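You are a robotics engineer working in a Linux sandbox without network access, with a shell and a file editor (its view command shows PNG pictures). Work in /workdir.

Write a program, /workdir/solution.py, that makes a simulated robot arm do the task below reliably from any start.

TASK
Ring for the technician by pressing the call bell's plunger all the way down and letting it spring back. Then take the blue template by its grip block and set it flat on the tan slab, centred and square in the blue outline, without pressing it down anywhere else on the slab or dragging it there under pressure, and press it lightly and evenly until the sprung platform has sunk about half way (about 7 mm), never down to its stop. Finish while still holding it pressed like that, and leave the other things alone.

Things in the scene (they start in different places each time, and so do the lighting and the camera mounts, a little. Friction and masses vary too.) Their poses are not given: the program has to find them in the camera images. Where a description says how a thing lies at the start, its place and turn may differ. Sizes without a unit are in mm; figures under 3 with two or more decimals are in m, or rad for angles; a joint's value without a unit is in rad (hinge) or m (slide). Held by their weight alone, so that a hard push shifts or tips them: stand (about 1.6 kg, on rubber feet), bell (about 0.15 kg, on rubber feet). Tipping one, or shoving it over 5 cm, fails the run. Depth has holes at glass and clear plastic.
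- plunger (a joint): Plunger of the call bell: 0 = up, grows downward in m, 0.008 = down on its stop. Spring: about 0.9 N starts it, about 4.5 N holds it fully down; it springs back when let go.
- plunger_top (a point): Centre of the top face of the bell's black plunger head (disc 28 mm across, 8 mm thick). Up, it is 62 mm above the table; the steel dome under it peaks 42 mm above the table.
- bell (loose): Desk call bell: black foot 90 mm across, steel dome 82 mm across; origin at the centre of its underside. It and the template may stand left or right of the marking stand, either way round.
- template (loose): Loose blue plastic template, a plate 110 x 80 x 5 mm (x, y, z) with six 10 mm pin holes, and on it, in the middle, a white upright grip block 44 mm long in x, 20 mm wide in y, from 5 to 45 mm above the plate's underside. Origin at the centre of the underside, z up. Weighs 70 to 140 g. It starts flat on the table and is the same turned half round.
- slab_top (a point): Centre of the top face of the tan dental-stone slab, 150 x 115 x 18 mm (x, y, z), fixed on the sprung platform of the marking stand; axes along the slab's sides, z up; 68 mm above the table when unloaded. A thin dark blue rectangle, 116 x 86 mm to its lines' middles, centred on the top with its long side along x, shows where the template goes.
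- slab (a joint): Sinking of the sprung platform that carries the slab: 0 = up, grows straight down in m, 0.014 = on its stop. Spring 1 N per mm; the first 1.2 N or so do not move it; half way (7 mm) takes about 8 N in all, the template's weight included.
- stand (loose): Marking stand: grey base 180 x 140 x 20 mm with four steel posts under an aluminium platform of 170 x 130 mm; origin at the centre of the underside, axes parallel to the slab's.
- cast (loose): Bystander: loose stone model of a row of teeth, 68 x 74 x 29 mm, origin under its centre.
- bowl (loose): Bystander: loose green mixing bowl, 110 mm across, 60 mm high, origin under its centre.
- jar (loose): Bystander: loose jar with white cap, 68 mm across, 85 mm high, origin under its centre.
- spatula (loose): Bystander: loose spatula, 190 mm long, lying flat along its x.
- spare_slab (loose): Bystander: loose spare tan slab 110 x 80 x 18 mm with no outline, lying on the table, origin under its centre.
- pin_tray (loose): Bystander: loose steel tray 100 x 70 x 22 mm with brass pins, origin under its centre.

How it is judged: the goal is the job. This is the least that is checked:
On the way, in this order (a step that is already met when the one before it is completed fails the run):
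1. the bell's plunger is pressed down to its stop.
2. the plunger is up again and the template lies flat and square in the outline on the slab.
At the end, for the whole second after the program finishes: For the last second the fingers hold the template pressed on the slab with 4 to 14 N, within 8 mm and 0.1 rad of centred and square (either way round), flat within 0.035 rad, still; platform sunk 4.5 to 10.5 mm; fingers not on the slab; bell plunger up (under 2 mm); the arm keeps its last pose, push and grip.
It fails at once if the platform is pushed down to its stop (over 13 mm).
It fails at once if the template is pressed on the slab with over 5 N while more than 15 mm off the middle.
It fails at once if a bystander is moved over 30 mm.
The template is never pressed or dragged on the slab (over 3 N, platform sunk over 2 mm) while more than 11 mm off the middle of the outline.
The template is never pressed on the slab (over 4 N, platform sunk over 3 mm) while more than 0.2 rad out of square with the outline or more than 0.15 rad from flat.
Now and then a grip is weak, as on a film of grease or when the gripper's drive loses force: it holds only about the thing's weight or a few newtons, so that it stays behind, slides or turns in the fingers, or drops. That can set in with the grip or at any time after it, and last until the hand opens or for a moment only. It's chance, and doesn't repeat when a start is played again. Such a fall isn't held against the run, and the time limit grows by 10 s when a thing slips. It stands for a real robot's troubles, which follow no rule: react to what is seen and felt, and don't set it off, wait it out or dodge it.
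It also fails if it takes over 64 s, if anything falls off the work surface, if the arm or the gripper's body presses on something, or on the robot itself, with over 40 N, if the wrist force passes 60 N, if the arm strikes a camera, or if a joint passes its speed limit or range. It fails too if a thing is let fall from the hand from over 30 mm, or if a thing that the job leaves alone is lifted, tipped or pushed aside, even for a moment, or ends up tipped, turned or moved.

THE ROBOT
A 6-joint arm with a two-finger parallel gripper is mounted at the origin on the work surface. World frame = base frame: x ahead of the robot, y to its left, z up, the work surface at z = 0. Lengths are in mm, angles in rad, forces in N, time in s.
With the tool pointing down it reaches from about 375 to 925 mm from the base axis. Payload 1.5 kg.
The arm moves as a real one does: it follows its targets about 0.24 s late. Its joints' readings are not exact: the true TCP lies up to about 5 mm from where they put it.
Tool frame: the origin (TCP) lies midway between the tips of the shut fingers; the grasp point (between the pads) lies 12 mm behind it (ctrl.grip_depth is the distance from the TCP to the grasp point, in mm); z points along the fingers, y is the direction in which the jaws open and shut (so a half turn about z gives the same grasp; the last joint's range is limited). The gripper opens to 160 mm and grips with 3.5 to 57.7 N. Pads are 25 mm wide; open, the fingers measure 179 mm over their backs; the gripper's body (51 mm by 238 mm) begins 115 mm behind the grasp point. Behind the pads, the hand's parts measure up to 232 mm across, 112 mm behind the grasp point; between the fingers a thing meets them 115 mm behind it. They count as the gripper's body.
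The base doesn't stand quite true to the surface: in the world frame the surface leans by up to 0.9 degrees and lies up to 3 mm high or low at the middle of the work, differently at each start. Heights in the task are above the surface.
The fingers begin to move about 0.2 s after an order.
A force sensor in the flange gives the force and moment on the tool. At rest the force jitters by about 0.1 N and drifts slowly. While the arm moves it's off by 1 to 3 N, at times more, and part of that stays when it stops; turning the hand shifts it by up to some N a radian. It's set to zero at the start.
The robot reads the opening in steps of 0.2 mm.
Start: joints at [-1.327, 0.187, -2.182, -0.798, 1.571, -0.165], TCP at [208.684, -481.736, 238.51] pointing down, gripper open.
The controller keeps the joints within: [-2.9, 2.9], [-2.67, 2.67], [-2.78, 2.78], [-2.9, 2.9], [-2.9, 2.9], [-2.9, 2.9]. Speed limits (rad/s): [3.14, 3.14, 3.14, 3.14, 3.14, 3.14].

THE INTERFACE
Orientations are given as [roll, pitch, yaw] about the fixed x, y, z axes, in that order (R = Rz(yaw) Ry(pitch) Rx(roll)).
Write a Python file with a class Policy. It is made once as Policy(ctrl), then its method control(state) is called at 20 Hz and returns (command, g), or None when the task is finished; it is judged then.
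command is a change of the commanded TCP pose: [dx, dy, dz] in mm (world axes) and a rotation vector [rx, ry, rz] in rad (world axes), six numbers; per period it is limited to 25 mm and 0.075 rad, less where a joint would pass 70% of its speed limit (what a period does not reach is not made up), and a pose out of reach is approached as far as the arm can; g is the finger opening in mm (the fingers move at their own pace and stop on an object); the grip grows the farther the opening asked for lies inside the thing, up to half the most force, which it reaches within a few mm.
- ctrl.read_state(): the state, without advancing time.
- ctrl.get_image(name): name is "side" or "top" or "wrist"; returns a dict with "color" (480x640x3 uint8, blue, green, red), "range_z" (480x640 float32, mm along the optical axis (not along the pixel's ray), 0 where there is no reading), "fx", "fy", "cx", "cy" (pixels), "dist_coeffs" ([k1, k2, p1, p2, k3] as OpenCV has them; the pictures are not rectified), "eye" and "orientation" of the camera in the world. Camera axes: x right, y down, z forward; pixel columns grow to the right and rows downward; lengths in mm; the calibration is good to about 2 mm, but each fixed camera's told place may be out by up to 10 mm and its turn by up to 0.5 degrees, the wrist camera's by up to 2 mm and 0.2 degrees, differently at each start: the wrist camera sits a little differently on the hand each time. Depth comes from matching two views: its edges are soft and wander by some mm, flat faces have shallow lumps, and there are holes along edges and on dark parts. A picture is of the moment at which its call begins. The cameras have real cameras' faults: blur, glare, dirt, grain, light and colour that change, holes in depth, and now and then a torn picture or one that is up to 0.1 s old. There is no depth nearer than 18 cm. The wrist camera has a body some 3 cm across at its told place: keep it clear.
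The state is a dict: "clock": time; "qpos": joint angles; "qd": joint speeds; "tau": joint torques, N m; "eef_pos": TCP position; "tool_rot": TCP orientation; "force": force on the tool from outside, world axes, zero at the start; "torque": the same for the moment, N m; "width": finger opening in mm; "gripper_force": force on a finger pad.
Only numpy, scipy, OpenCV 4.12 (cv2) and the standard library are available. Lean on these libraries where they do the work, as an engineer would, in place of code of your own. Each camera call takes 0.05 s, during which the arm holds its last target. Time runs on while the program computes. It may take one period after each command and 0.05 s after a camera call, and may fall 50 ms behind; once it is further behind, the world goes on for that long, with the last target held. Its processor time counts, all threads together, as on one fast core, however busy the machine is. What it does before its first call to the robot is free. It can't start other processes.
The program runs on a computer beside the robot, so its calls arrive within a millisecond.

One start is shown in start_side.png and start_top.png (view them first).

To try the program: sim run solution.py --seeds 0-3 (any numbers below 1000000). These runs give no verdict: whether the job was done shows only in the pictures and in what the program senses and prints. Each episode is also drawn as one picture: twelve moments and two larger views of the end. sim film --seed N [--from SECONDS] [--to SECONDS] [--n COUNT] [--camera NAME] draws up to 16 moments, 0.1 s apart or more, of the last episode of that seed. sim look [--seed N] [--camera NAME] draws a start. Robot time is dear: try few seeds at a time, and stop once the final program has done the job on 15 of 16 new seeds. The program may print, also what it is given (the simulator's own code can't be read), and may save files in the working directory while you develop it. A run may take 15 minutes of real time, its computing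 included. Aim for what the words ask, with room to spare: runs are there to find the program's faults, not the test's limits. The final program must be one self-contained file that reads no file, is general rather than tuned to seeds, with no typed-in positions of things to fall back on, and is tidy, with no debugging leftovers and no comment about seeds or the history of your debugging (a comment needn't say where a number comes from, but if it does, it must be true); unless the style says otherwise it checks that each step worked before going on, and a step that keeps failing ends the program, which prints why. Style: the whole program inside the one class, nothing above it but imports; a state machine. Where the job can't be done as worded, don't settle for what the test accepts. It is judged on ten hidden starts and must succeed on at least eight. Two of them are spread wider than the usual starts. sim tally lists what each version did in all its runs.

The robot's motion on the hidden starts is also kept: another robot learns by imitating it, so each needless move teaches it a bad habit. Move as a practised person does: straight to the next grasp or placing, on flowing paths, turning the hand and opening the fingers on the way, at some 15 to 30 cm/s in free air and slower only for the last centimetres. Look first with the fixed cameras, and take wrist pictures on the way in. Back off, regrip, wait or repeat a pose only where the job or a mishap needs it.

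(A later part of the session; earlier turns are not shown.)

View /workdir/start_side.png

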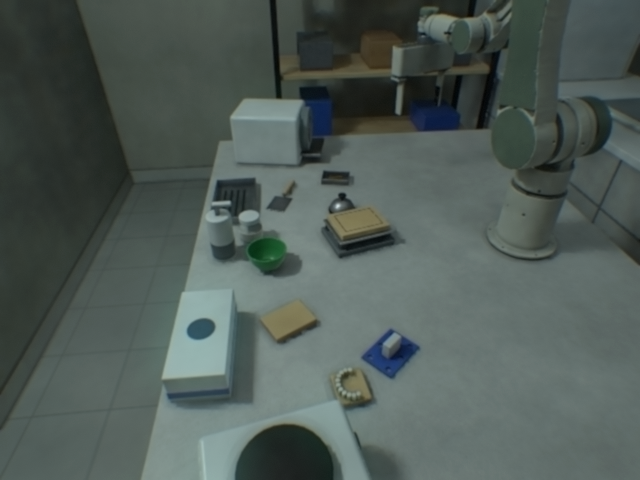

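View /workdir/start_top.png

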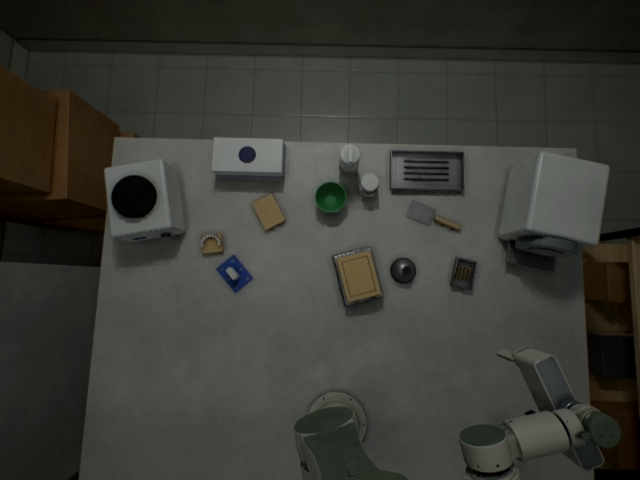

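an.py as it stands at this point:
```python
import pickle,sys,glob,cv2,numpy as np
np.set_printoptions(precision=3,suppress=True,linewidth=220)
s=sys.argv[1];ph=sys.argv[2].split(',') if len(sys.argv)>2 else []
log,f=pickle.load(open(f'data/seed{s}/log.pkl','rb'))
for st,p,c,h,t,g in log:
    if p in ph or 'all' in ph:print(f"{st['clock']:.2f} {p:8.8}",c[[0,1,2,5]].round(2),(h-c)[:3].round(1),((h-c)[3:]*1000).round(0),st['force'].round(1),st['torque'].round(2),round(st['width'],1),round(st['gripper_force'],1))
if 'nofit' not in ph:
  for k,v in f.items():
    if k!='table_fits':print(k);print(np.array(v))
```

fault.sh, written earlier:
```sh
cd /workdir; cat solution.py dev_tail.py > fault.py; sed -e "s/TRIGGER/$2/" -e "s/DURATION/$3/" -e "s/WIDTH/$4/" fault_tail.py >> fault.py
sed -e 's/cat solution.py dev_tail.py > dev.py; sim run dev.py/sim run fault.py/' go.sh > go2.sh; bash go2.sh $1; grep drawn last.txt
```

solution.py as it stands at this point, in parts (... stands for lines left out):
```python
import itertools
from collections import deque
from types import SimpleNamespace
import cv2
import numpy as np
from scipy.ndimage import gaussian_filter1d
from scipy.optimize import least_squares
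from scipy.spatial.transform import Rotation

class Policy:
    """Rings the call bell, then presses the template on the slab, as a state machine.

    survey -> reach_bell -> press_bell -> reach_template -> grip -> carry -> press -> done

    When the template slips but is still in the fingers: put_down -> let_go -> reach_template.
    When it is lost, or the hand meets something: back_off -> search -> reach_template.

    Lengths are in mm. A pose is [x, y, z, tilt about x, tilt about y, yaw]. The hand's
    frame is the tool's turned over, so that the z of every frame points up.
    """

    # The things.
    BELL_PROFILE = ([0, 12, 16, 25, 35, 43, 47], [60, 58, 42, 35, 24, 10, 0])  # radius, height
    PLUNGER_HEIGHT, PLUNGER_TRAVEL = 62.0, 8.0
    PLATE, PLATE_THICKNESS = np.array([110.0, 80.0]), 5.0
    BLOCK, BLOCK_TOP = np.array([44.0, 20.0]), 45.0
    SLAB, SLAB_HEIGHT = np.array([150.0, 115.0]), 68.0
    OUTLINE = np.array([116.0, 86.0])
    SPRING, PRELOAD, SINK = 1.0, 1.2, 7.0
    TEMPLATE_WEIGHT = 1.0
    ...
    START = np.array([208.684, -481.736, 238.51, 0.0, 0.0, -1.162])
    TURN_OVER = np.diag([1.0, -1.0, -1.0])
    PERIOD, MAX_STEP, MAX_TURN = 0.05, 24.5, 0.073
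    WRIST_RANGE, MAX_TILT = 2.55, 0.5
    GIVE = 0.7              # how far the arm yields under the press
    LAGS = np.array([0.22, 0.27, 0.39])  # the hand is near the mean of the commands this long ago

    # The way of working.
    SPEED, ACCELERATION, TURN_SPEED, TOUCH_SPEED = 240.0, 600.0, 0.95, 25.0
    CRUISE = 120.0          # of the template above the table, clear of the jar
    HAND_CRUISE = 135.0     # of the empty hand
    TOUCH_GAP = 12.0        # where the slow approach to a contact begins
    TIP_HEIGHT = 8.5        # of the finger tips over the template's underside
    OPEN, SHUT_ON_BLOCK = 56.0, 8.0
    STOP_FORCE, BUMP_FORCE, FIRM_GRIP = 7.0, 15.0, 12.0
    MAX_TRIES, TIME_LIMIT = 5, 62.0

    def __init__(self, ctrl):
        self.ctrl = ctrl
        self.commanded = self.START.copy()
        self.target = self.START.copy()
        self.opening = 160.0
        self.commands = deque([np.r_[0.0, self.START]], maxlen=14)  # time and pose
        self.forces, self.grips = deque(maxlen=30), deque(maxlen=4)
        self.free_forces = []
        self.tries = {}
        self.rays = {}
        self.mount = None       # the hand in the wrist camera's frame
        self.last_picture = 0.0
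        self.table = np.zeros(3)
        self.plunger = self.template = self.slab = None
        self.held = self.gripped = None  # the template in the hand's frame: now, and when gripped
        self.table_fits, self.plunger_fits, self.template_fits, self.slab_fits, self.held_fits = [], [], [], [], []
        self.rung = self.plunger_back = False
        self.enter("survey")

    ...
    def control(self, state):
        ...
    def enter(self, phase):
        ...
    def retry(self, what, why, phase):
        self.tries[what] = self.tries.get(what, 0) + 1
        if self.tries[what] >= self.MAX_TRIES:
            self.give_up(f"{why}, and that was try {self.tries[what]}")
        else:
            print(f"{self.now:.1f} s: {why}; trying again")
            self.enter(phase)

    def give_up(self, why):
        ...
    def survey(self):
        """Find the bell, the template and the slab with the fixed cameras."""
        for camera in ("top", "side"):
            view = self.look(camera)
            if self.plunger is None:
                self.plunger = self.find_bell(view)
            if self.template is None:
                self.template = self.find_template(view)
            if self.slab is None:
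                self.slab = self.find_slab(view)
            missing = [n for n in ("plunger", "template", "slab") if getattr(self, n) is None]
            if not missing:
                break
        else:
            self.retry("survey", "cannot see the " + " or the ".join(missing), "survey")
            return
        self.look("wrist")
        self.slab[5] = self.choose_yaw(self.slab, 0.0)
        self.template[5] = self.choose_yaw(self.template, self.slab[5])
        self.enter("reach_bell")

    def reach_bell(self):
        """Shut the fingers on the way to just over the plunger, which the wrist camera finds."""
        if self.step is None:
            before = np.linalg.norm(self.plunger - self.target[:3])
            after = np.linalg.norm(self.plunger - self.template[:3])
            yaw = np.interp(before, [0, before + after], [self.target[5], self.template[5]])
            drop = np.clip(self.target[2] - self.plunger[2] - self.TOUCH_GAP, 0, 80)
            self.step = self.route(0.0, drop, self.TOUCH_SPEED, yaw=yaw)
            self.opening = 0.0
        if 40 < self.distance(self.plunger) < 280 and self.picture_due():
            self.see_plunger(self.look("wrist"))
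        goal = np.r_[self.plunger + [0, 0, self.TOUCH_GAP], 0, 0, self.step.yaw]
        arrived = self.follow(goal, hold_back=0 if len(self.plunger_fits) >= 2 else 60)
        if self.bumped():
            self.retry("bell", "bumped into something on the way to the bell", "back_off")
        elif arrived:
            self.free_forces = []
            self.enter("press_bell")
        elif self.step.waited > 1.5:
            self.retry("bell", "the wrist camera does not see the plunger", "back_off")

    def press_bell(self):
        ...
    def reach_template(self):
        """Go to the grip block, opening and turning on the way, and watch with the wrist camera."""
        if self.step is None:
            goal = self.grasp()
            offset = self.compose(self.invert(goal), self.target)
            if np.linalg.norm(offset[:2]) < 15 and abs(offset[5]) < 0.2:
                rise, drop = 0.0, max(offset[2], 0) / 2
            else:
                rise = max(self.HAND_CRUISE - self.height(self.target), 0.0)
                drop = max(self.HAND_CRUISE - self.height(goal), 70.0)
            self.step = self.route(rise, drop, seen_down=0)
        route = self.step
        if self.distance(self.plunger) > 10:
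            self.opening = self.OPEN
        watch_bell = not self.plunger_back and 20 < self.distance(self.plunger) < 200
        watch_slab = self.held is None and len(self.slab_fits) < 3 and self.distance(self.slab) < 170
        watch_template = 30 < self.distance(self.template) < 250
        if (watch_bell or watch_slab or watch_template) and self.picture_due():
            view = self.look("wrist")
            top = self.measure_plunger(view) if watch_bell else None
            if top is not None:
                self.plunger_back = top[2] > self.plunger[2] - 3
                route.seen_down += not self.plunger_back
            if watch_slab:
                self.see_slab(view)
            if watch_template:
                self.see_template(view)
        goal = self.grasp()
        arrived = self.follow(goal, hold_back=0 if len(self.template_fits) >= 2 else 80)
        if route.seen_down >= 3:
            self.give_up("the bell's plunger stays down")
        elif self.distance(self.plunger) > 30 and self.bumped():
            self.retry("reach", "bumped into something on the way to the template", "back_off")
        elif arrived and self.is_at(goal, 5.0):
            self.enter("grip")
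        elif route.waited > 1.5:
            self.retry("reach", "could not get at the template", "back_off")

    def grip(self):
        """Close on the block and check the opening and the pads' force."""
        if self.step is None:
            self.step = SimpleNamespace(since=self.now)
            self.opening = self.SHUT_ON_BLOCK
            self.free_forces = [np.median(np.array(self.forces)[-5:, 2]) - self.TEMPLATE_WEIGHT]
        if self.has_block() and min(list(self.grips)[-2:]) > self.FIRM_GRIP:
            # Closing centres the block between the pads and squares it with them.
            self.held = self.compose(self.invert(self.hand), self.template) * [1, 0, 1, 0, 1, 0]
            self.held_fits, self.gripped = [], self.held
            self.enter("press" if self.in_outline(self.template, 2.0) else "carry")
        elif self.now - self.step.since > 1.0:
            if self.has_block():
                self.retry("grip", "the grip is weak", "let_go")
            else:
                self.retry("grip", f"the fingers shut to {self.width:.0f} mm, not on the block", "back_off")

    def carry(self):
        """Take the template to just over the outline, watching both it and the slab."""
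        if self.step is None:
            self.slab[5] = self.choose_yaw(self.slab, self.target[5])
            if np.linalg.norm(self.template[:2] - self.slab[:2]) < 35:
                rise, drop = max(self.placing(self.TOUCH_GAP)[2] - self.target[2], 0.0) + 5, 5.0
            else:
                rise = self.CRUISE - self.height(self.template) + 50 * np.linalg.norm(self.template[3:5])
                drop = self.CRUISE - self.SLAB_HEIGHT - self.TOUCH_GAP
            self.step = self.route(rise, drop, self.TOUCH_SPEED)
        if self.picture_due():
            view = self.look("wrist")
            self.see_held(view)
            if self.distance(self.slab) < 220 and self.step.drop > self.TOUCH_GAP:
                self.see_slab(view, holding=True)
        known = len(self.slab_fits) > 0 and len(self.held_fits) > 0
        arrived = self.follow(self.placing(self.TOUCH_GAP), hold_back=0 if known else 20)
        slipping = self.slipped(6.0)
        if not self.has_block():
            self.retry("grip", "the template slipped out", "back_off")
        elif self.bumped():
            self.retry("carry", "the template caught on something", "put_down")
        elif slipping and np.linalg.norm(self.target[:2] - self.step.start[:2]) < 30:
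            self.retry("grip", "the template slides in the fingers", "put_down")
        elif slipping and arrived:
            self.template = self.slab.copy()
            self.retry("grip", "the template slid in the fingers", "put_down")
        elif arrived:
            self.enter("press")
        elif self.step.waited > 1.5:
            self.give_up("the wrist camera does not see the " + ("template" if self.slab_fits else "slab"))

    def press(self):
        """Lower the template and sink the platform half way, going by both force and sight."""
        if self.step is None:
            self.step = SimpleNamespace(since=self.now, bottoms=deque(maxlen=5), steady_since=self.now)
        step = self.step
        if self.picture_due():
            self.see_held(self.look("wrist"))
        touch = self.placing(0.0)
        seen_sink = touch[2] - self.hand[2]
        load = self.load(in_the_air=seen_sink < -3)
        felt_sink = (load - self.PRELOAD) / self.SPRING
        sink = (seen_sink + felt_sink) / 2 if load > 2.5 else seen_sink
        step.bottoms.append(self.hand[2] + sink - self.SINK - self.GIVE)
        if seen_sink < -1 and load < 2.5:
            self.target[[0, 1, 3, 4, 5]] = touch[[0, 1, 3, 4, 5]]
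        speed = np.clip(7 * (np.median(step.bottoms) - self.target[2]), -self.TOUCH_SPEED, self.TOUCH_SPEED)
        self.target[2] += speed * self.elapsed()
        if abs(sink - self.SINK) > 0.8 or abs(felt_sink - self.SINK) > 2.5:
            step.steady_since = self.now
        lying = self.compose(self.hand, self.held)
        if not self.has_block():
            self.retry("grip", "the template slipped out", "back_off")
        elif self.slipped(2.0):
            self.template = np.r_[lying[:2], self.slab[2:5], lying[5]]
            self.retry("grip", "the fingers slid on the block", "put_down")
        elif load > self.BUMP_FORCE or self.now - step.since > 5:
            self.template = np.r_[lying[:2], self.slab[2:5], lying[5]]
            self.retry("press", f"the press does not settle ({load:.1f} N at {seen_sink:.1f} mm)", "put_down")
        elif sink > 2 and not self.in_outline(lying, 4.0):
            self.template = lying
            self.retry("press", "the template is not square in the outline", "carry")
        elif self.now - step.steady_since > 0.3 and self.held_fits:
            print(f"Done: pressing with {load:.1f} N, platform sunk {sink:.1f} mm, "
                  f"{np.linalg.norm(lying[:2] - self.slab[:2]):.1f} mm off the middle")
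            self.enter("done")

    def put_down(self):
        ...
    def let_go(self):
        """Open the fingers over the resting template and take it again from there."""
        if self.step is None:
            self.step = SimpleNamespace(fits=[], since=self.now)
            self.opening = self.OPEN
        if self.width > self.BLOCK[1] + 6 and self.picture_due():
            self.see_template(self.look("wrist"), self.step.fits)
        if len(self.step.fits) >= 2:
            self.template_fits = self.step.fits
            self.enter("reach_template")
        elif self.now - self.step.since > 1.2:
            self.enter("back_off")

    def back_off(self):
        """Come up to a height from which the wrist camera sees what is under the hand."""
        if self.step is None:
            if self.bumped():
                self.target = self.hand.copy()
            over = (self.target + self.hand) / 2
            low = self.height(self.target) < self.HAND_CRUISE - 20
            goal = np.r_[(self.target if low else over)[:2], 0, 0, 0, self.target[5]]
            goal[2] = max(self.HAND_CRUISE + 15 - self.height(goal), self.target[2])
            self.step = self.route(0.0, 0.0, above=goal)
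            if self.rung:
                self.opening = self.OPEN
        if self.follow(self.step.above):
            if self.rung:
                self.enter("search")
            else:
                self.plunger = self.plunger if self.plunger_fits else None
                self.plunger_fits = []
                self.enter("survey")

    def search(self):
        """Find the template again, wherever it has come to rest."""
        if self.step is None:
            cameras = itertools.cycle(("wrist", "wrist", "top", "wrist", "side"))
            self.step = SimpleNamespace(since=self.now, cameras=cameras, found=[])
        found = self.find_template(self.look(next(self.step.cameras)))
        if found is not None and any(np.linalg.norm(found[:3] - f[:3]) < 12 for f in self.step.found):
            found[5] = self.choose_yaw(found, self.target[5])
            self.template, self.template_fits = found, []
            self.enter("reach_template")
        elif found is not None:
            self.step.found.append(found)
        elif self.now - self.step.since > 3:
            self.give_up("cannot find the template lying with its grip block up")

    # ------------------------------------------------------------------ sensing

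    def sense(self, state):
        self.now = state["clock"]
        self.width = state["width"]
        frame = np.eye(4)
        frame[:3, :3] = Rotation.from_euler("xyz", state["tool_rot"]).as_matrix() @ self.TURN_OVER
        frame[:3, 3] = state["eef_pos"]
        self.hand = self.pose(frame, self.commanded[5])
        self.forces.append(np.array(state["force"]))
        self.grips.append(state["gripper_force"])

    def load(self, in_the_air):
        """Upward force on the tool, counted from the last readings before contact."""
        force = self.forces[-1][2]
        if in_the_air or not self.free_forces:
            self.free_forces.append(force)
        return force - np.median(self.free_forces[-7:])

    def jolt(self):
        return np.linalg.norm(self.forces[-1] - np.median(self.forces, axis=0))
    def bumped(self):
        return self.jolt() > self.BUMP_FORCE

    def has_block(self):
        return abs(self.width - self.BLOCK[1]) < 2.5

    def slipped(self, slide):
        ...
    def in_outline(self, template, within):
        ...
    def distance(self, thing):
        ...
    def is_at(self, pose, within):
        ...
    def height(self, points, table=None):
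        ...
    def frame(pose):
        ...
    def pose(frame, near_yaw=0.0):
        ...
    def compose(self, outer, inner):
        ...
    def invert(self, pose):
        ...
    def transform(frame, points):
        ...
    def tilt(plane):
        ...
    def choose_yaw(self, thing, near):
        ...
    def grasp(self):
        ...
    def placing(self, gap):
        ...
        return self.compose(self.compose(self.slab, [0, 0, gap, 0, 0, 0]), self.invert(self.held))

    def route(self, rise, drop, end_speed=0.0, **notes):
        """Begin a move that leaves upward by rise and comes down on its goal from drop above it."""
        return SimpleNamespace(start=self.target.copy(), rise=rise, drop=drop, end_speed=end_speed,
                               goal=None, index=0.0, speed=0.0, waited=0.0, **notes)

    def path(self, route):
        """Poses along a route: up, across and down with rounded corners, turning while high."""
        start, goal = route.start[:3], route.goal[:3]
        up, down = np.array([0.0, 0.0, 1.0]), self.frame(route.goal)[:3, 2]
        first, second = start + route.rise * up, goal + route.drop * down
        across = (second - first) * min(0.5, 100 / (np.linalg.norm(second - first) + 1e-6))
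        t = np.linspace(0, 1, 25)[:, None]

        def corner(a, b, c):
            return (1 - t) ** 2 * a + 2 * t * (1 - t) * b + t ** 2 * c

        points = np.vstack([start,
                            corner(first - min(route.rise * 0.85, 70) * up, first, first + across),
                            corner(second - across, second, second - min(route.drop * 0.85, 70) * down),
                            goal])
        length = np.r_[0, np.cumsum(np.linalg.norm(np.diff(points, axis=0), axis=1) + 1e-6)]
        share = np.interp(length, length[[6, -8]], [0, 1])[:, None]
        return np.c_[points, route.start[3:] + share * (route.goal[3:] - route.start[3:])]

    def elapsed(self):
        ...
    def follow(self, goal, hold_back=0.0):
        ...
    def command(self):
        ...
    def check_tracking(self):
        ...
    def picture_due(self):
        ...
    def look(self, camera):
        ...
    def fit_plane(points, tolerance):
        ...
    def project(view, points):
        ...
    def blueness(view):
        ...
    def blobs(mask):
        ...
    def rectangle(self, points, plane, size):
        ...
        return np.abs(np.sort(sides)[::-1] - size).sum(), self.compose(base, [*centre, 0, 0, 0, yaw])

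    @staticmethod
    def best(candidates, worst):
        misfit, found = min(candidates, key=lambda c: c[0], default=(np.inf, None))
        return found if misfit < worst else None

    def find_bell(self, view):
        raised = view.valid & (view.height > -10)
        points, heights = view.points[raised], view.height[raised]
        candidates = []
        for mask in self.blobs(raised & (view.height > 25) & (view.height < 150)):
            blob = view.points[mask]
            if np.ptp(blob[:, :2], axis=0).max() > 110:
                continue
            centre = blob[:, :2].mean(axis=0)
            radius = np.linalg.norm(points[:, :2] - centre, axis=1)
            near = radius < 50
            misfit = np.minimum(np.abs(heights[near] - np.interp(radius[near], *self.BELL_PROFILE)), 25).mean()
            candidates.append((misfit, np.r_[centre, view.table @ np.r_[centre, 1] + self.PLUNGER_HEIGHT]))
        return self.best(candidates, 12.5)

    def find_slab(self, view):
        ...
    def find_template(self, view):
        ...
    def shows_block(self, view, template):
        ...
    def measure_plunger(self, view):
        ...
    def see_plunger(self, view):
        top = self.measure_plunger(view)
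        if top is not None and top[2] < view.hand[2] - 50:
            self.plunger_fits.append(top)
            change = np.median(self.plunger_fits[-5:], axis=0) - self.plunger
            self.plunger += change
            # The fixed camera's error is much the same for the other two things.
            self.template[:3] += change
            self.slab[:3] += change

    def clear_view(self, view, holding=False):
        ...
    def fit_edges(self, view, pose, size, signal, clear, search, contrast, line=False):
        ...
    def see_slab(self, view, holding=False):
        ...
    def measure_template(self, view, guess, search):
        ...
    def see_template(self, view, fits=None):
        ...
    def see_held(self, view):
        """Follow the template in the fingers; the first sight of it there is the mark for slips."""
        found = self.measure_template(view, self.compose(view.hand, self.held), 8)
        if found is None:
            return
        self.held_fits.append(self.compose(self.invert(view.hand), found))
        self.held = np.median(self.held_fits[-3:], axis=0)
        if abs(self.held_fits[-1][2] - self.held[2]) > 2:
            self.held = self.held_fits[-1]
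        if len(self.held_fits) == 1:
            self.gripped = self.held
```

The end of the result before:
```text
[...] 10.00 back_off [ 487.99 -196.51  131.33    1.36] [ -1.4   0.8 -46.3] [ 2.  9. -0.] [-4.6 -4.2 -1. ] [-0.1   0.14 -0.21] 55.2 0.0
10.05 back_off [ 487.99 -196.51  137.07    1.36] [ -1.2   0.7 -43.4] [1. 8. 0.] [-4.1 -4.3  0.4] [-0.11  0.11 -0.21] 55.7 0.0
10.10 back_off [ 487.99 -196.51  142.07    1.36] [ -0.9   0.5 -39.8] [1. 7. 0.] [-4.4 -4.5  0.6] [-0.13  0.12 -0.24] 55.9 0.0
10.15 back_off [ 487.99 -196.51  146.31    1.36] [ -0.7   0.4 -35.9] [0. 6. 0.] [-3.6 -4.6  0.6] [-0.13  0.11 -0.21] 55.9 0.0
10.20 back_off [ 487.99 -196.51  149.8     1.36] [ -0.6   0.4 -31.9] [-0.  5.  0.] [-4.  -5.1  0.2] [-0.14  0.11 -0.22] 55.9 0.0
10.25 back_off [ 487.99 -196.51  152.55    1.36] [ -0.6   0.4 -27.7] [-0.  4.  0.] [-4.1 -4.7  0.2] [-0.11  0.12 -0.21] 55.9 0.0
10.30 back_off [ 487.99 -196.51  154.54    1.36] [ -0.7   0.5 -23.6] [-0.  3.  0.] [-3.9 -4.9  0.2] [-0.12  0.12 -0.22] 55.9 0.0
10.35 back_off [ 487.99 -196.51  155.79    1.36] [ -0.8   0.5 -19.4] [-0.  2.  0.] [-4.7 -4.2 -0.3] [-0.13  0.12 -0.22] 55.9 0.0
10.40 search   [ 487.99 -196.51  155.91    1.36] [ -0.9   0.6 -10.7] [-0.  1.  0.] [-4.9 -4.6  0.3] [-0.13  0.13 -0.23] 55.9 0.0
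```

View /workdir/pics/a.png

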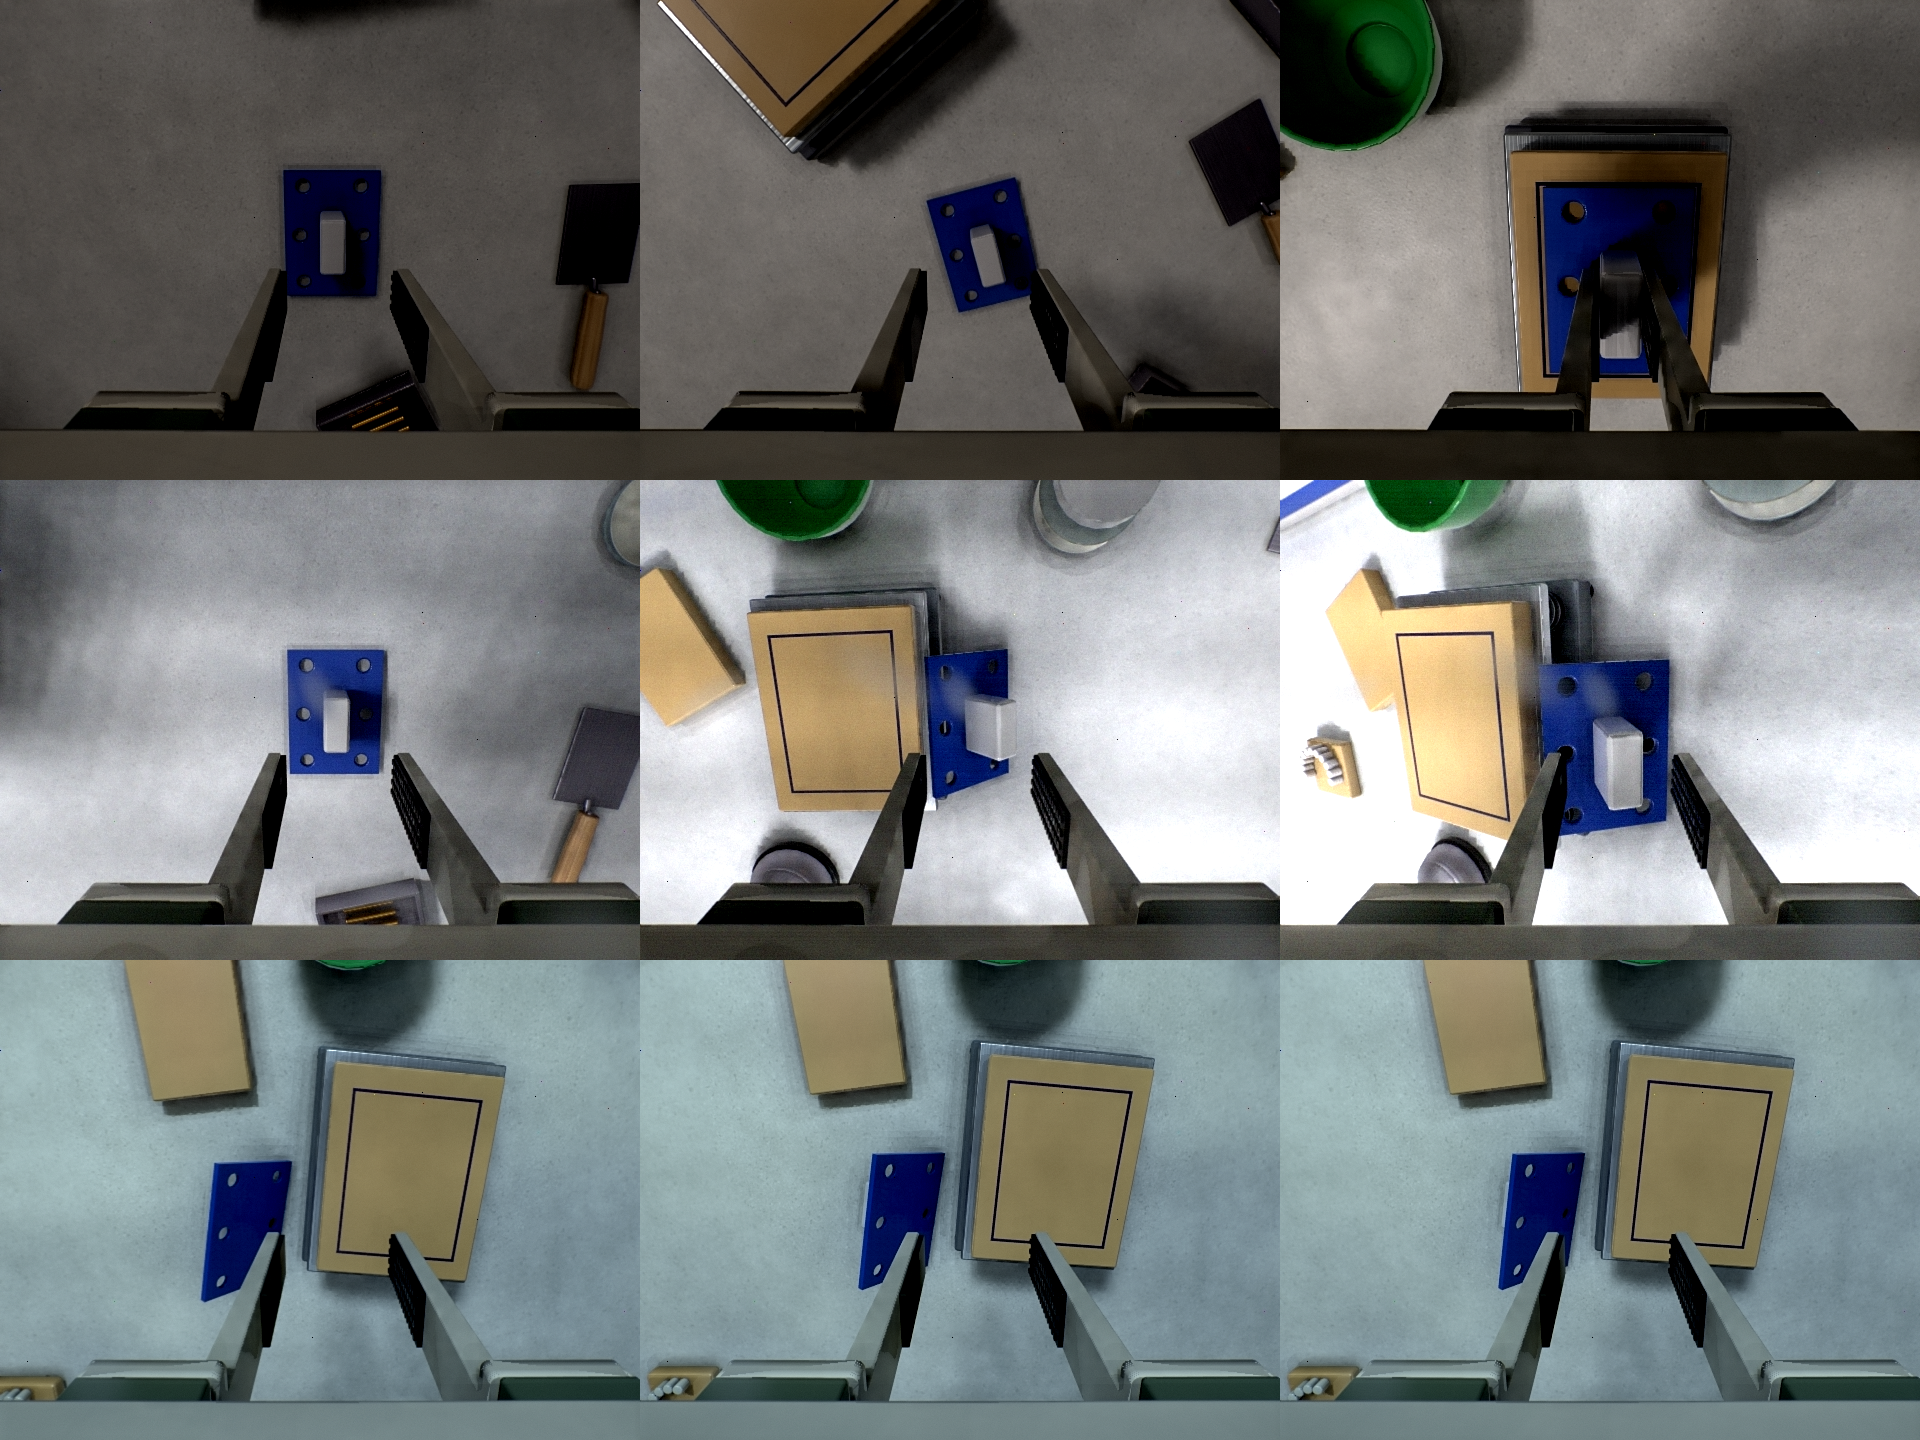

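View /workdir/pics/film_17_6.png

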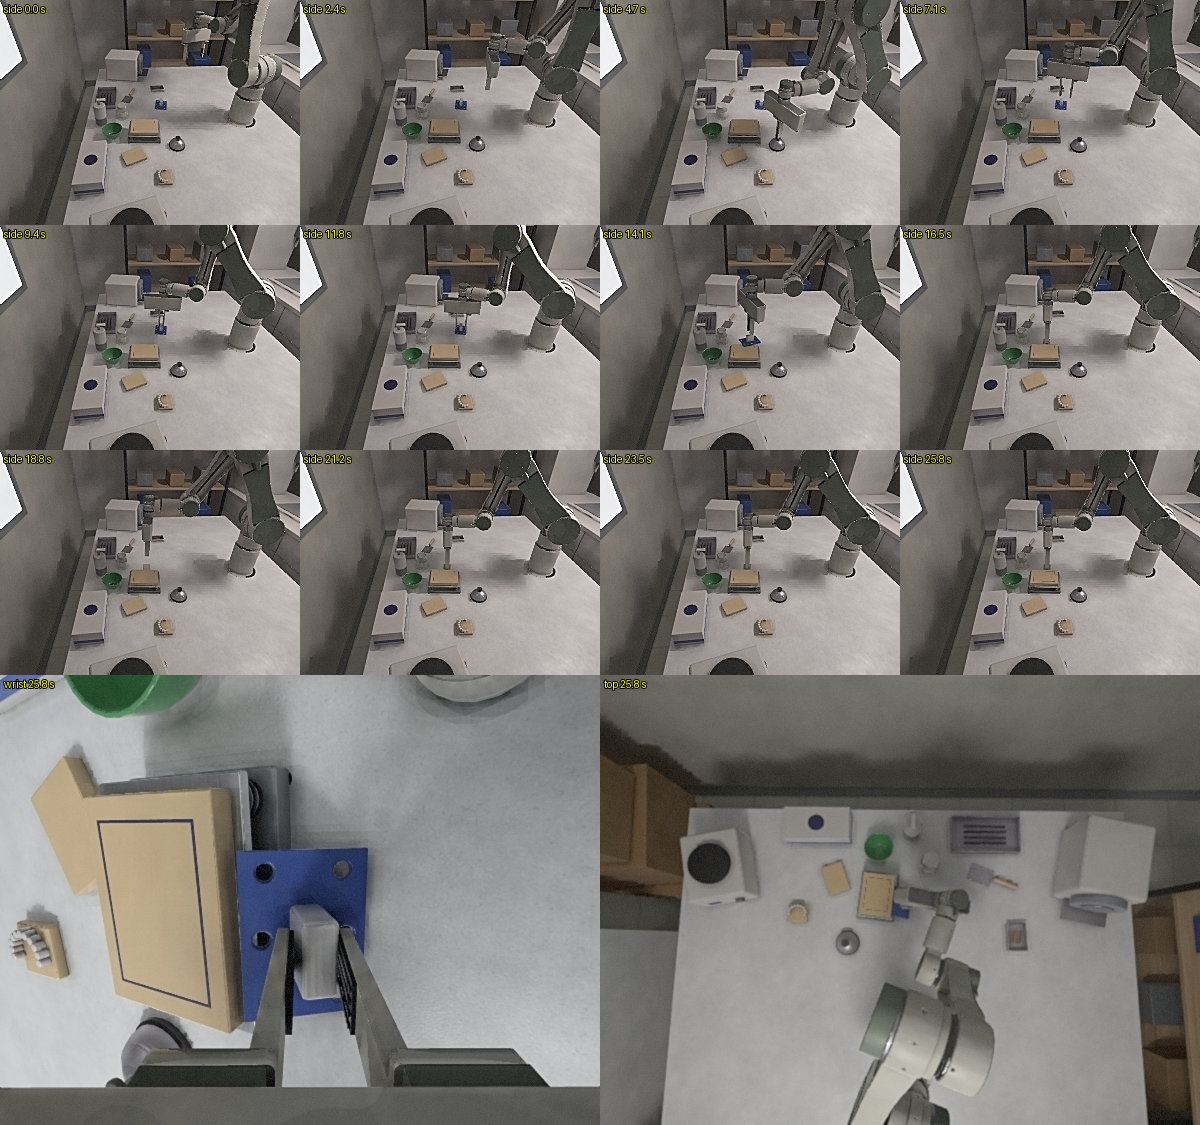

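```bash
cd /workdir; python3 an.py 5 reach_bell,nofit | awk 'NR%4==0' | cut -c1-90; python3 - <<'E'
s=open('solution.py').read()
def between(a,b,new):
    global s
    i=s.index(a);j=s.index(b,i) if b else len(s);s=s[:i]+new+s[j:]
def rep(a,b):
    global s
    assert s.count(a)==1,(a,s.count(a));s=s.replace(a,b)
rep("    When it is lost, or the hand meets something: back_off -> search -> reach_template.\n","    When it is lost: search -> reach_template. When the bell is missed: back_off -> survey.\n")
rep('''    CRUISE = 120.0          # of the template above the table, clear of the jar
    HAND_CRUISE = 135.0     # of the empty hand
''','''    HAND_CRUISE = 135.0     # of the empty hand above the table
    CLEARANCE = 22.0        # of the carried template above what it passes
''')
rep("        self.plunger = self.template = self.slab = None\n","        self.plunger = self.template = self.slab = self.obstacles = None\n")
rep("        self.last_picture = 0.0\n","        self.last_picture = self.last_retry = 0.0\n")
rep('''        self.tries[what] = self.tries.get(what, 0) + 1
''','''        """Count a failed try, stop pushing if the hand has met something, and go to phase."""
        if self.jolt() > self.BUMP_FORCE:
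            self.target = self.hand.copy()
        self.last_retry = self.now
        self.tries[what] = self.tries.get(what, 0) + 1
''')
rep('''            view = self.look(camera)
            if self.plunger is None:
''','''            view = self.look(camera)
            if self.obstacles is None:
                self.obstacles = self.find_obstacles(view)
            if self.plunger is None:
''')
rep('''        self.look("wrist")
        self.slab[5]''','''        self.look("wrist")
        self.obstacles = self.obstacles[np.linalg.norm(self.obstacles[:, :2] - self.template[:2], axis=1) > 45]
        self.slab[5]''')
rep('''            self.slab[:3] += change
''','''            self.slab[:3] += change
            self.obstacles[:, :2] += change[:2]
''')
rep('''on the way to the template", "back_off")''','''on the way to the template", "search")''')
rep('''get at the template", "back_off")''','''get at the template", "search")''')
rep('''not on the block", "back_off")''','''not on the block", "search")''')
s=s.replace('''"the template slipped out", "back_off")''','''"the template slipped out", "search")''')
rep('''        if self.has_block() and min(list(self.grips)[-2:]) > self.FIRM_GRIP:
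''','''        squared = self.width < self.BLOCK[1] + 1.5 or self.now - self.step.since > 0.7
        if self.has_block() and squared and min(list(self.grips)[-2:]) > self.FIRM_GRIP:
''')
between("            if np.linalg.norm(self.template[:2] - self.slab[:2]) < 35","        known =",'''            cruise = self.carrying_height()
            rise = max(cruise - self.height(self.template), 0.0) + 50 * np.linalg.norm(self.template[3:5])
            self.step = self.route(rise, cruise - self.SLAB_HEIGHT - self.TOUCH_GAP, self.TOUCH_SPEED)
        if self.picture_due():
            view = self.look("wrist")
            self.see_held(view)
            if 45 < self.distance(self.slab) < 220:
                self.see_slab(view, holding=True)
''')
rep('''            self.retry("carry", "the template caught on something", "put_down")
        elif slipping and np.linalg.norm(self.target[:2] - self.step.start[:2]) < 30:
''','''            self.template = self.compose(self.hand, self.held)
            self.obstacles = np.vstack([self.obstacles, np.r_[self.template[:2], self.height(self.template) + 10]])
            self.retry("carry", "the template caught on something", "carry")
        elif slipping and np.linalg.norm(self.target[:2] - self.template[:2]) < 25 \\
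                and np.linalg.norm(self.template[3:5]) < 0.1 and "carry" not in self.tries:
''')
rep('''        if self.step is None:
            self.step = self.route(0.0, 0.0)
        if self.picture_due():
            self.see_held(self.look("wrist"))
        goal = self.compose(self.compose(self.template, [0, 0, 1, 0, 0, 0]), self.invert(self.held))
        arrived = self.follow(goal)
        if not self.has_block():
            self.enter("back_off")
        elif arrived and (self.is_at(goal, 3.0) or self.step.waited > 1.0) or self.bumped():
''','''        if self.picture_due():
            self.see_held(self.look("wrist"))
        if not self.has_block():
            self.enter("search")
            return
        if self.step is None:
            if self.target[2] - self.hand[2] > 5:
                return  # still rising, and the block may yet slide out under the finger tips
            self.step = self.route(0.0, 0.0)
        goal = self.compose(self.compose(self.template, [0, 0, 1, 0, 0, 0]), self.invert(self.held))
        if self.follow(goal) and (self.is_at(goal, 2.0) or self.step.waited > 1.0) or self.bumped():
''')
rep('''        elif self.now - self.step.since > 1.2:
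            self.enter("back_off")''','''        elif self.now - self.step.since > 1.2:
            self.enter("search")''')
between('    def back_off(','    # ------------------------------------------------------------------ sensing','''    def search(self):
        """Open and come up, looking for the template wherever it has come to rest."""
        if self.step is None:
            cameras = itertools.cycle(("wrist", "wrist", "top", "side"))
            self.step = self.route_up(cameras=cameras, last={})
            self.opening = self.OPEN
        step = self.step
        if self.height(self.hand) > 60 and self.width > self.OPEN - 15 and self.picture_due():
            camera = next(step.cameras) if step.waited > 0.4 else "wrist"
            found, last = self.find_template(self.look(camera)), step.last.get(camera)
            if found is not None and last is not None and np.linalg.norm(found[:3] - last[:3]) < 4:
                found[5] = self.choose_yaw(found, self.target[5])
                self.template, self.template_fits = found, []
                self.enter("reach_template")
                return
            if found is not None:
                step.last[camera] = found
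        self.follow(step.above)
        if step.waited > 3:
            self.give_up("cannot find the template lying with its grip block up")

    def back_off(self):
        """Come up from a failed try at the bell, and look for it afresh if the wrist never saw it."""
        if self.step is None:
            self.step = self.route_up()
        if self.follow(self.step.above):
            self.plunger = self.plunger if self.plunger_fits else None
            self.plunger_fits = []
            self.enter("survey")

''')
rep("        return self.jolt() > self.BUMP_FORCE\n","        return self.jolt() > self.BUMP_FORCE and self.now - self.last_retry > 0.6\n")
rep("        return abs(self.width - self.BLOCK[1]) < 2.5\n",'''        """Whether the opening fits the block, which may sit askew while the plate leans on something."""
        return self.BLOCK[1] - 2.5 < self.width < self.BLOCK[1] + 14
''')
rep('''    def path(self, route):''','''    def route_up(self, **notes):
        """Begin a move straight up to an upright pose from which the wrist camera has a wide view."""
        above = np.r_[self.target[:2], 0, 0, 0, self.target[5]]
        above[2] = max(self.HAND_CRUISE + 15 - self.height(above), self.target[2])
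        return self.route(0.0, 0.0, above=above, **notes)

    def carrying_height(self):
        """Clear of all on the way to the slab, and higher if the template must first climb past something."""
        offsets, heights = self.obstacles[:, :2] - self.template[:2], self.obstacles[:, 2]
        way = self.slab[:2] - self.template[:2]
        along = np.clip(offsets @ way / (way @ way + 1e-6), 0, 1)
        passed = heights[np.linalg.norm(offsets - along[:, None] * way, axis=1) < 85]
        beside = heights[(np.linalg.norm(offsets, axis=1) < 95) & (heights > self.height(self.template) + 8)]
        return max(passed.max(initial=self.SLAB_HEIGHT) + self.CLEARANCE, beside.max(initial=0) + 55)

    def path(self, route):''')
rep('''    def find_bell(''','''    def find_obstacles(self, view):
        """Rows of x, y and height for all that stands on the table."""
        height = cv2.medianBlur(np.where(view.valid, view.height, 0).astype(np.float32), 5)
        standing = view.valid & (height > 15) & (height < 200) & (np.abs(view.height - height) < 10)
        return np.c_[view.points[standing][:, :2], height[standing]].astype(float)

    def find_bell(''')
rep('''        found = self.measure_template(view, self.compose(view.hand, self.held), 8)
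        if found is None:
            return
''','''        found = self.measure_template(view, self.compose(view.hand, self.held), 8 if len(self.held_fits) > 1 else 14)
        if found is None:
            return
        if self.width > self.BLOCK[1] + 1 or self.held_fits and abs(self.held_fits[-1][3]) > 0.05:
            self.held_fits = []  # the pads had not yet squared the block
''')
open('solution.py','w').write(s)
E
bash fault.sh 6-7 "s.phase=='carry' and s.distance(s.slab)<165" 0.2 24; bash fault.sh 8-9 "s.phase=='carry' and s.distance(s.slab)<125" 0.2 24
```

```text
0.38 reach_be [ 214.84 -458.72  235.6    -1.12] [ -7.7 -16.6  -4.5] [ 18.   5. -40.] [-0.1
0.57 reach_be [ 226.01 -417.01  230.32   -1.03] [-14.1 -47.9   3.8] [   6.    2. -104.] [-
0.78 reach_be [ 238.33 -370.99  224.5    -0.94] [-16.9 -61.1   6.7] [   4.    1. -133.] [-
0.97 reach_be [ 250.65 -324.96  218.67   -0.84] [-17.2 -63.7   7.5] [   3.    1. -139.] [-
1.18 reach_be [ 262.98 -278.94  212.85   -0.74] [-17.2 -64.2   8. ] [   2.    1. -140.] [-
1.38 reach_be [ 275.3  -232.92  207.03   -0.64] [-17.2 -64.5   8.2] [   1.    1. -140.] [ 
1.57 reach_be [ 287.62 -186.89  201.2    -0.54] [-17.1 -64.7   8.4] [   1.    0. -141.] [-
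1.77 reach_be [ 299.94 -140.87  195.38   -0.45] [-17.1 -65.    8.5] [   0.   -0. -140.] [-
1.98 reach_be [312.26 -94.84 189.56  -0.35] [-17.  -65.3   8.6] [  -0.   -1. -140.] [-1.1 
2.17 reach_be [324.59 -48.82 183.73  -0.25] [-16.7 -65.7   9.2] [  -1.   -2. -140.] [-0.7 
2.38 reach_be [336.91  -2.79 177.91  -0.15] [-16.6 -66.    9.3] [  -1.   -3. -140.] [-1.7 
2.62 reach_be [355.88  50.22 174.99  -0.03] [-21.3 -61.5   4.4] [   0.   -0. -139.] [-0.8 
2.92 reach_be [374.83 119.91 166.46   0.12] [-19.4 -69.4   8.7] [   0.   -1. -147.] [ 0.2 
3.23 reach_be [391.98 183.22 140.61   0.26] [-17.  -64.5  25.9] [   0.   -1. -144.] [-1.1 
3.52 reach_be [397.65 204.66  99.02   0.32] [ -5.3 -25.5  41.8] [  1.  -3. -58.] [-0.6 -1.
3.83 reach_be [397.98 205.72  77.88   0.32] [-0.7 -2.9 23. ] [-0.  1. -3.] [-1.  -2.4 -0.6
seed 6: ran (22.27 s, 0.57 s of it while the program computed)
  peaks (forces smoothed over 0.04 s; joint_speed as a share of its limit): {'wrist_N': 13.45, 'joint_speed': 0.46}
  printed:
    DIR /workdir/data/r946161343_21449
    9.1 s: the template slides in the fingers; trying again
    12.2 s: the template slides in the fingers; trying again
    FAULT at 16.34 [564.737 -43.02  109.528  -0.003   0.011   0.554]
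    16.9 s: the template slipped out; trying again
    Stopped: cannot find the template lying with its grip block up
    survey@0.00 reach_bell@0.24 press_bell@3.94 reach_template@5.19 grip@8.29 carry@8.79 put_down@9.14 search@9.34 reach_template@10.14 grip@11.34 carry@11.84 put_down@12.19 search@12.39 reach_template@13.19 grip@14.39 carry@14.89 search@16.89 done@20.93 maxcpu 0.085
seed 7: ran (13.82 s, 0.12 s of it while the program computed)
  peaks (forces smoothed over 0.04 s; joint_speed as a share of its limit): {'wrist_N': 10.89, 'joint_speed': 0.17}
  printed:
    DIR /workdir/data/r939470103_21450
    FAULT at 9.97 [525.347 256.101 111.856   0.01   -0.008   0.137]
    Done: pressing with 7.2 N, platform sunk 6.3 mm, 1.7 mm off the middle
    survey@0.00 reach_bell@0.23 press_bell@2.62 reach_template@3.92 grip@8.32 carry@8.82 press@10.68 done@12.53 maxcpu 0.028
2 run
seed 6 drawn, picture: /workdir/pics/film_19_6.png
seed 7 drawn, picture: /workdir/pics/film_19_7.png
seed 8: ran (14.67 s, 0.12 s of it while the program computed)
  peaks (forces smoothed over 0.04 s; joint_speed as a share of its limit): {'wrist_N': 10.38, 'joint_speed': 0.26}
  printed:
    DIR /workdir/data/r574549595_30171
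    FAULT at 9.88 [509.072 -85.729 103.7    -0.01    0.      0.312]
    10.4 s: the template slid in the fingers; trying again
    Done: pressing with 8.0 N, platform sunk 6.7 mm, 0.5 mm off the middle
    survey@0.00 reach_bell@0.23 press_bell@4.22 reach_template@5.42 grip@8.43 carry@8.93 put_down@10.38 let_go@10.97 reach_template@11.47 grip@12.03 press@12.53 done@13.38 maxcpu 0.033
seed 9: ran (17.97 s, 0.12 s of it while the program computed)
  peaks (forces smoothed over 0.04 s; joint_speed as a share of its limit): {'wrist_N': 9.17, 'joint_speed': 0.3}
  printed:
    DIR /workdir/data/r568854295_30172
    FAULT at 12.03 [467.025 -23.296 110.105  -0.009   0.009   0.374]
    12.7 s: the fingers slid on the block; trying again
    Done: pressing with 7.5 N, platform sunk 6.5 mm, 1.0 mm off the middle
    survey@0.00 reach_bell@0.23 press_bell@4.67 reach_template@5.97 grip@9.93 carry@10.43 press@12.57 put_down@12.72 let_go@13.07 reach_template@13.57 grip@14.12 carry@14.62 press@15.28 done@16.68 maxcpu 0.032
2 run
seed 8 drawn, picture: /workdir/pics/film_21_8.png
seed 9 drawn, picture: /workdir/pics/film_21_9.png
```

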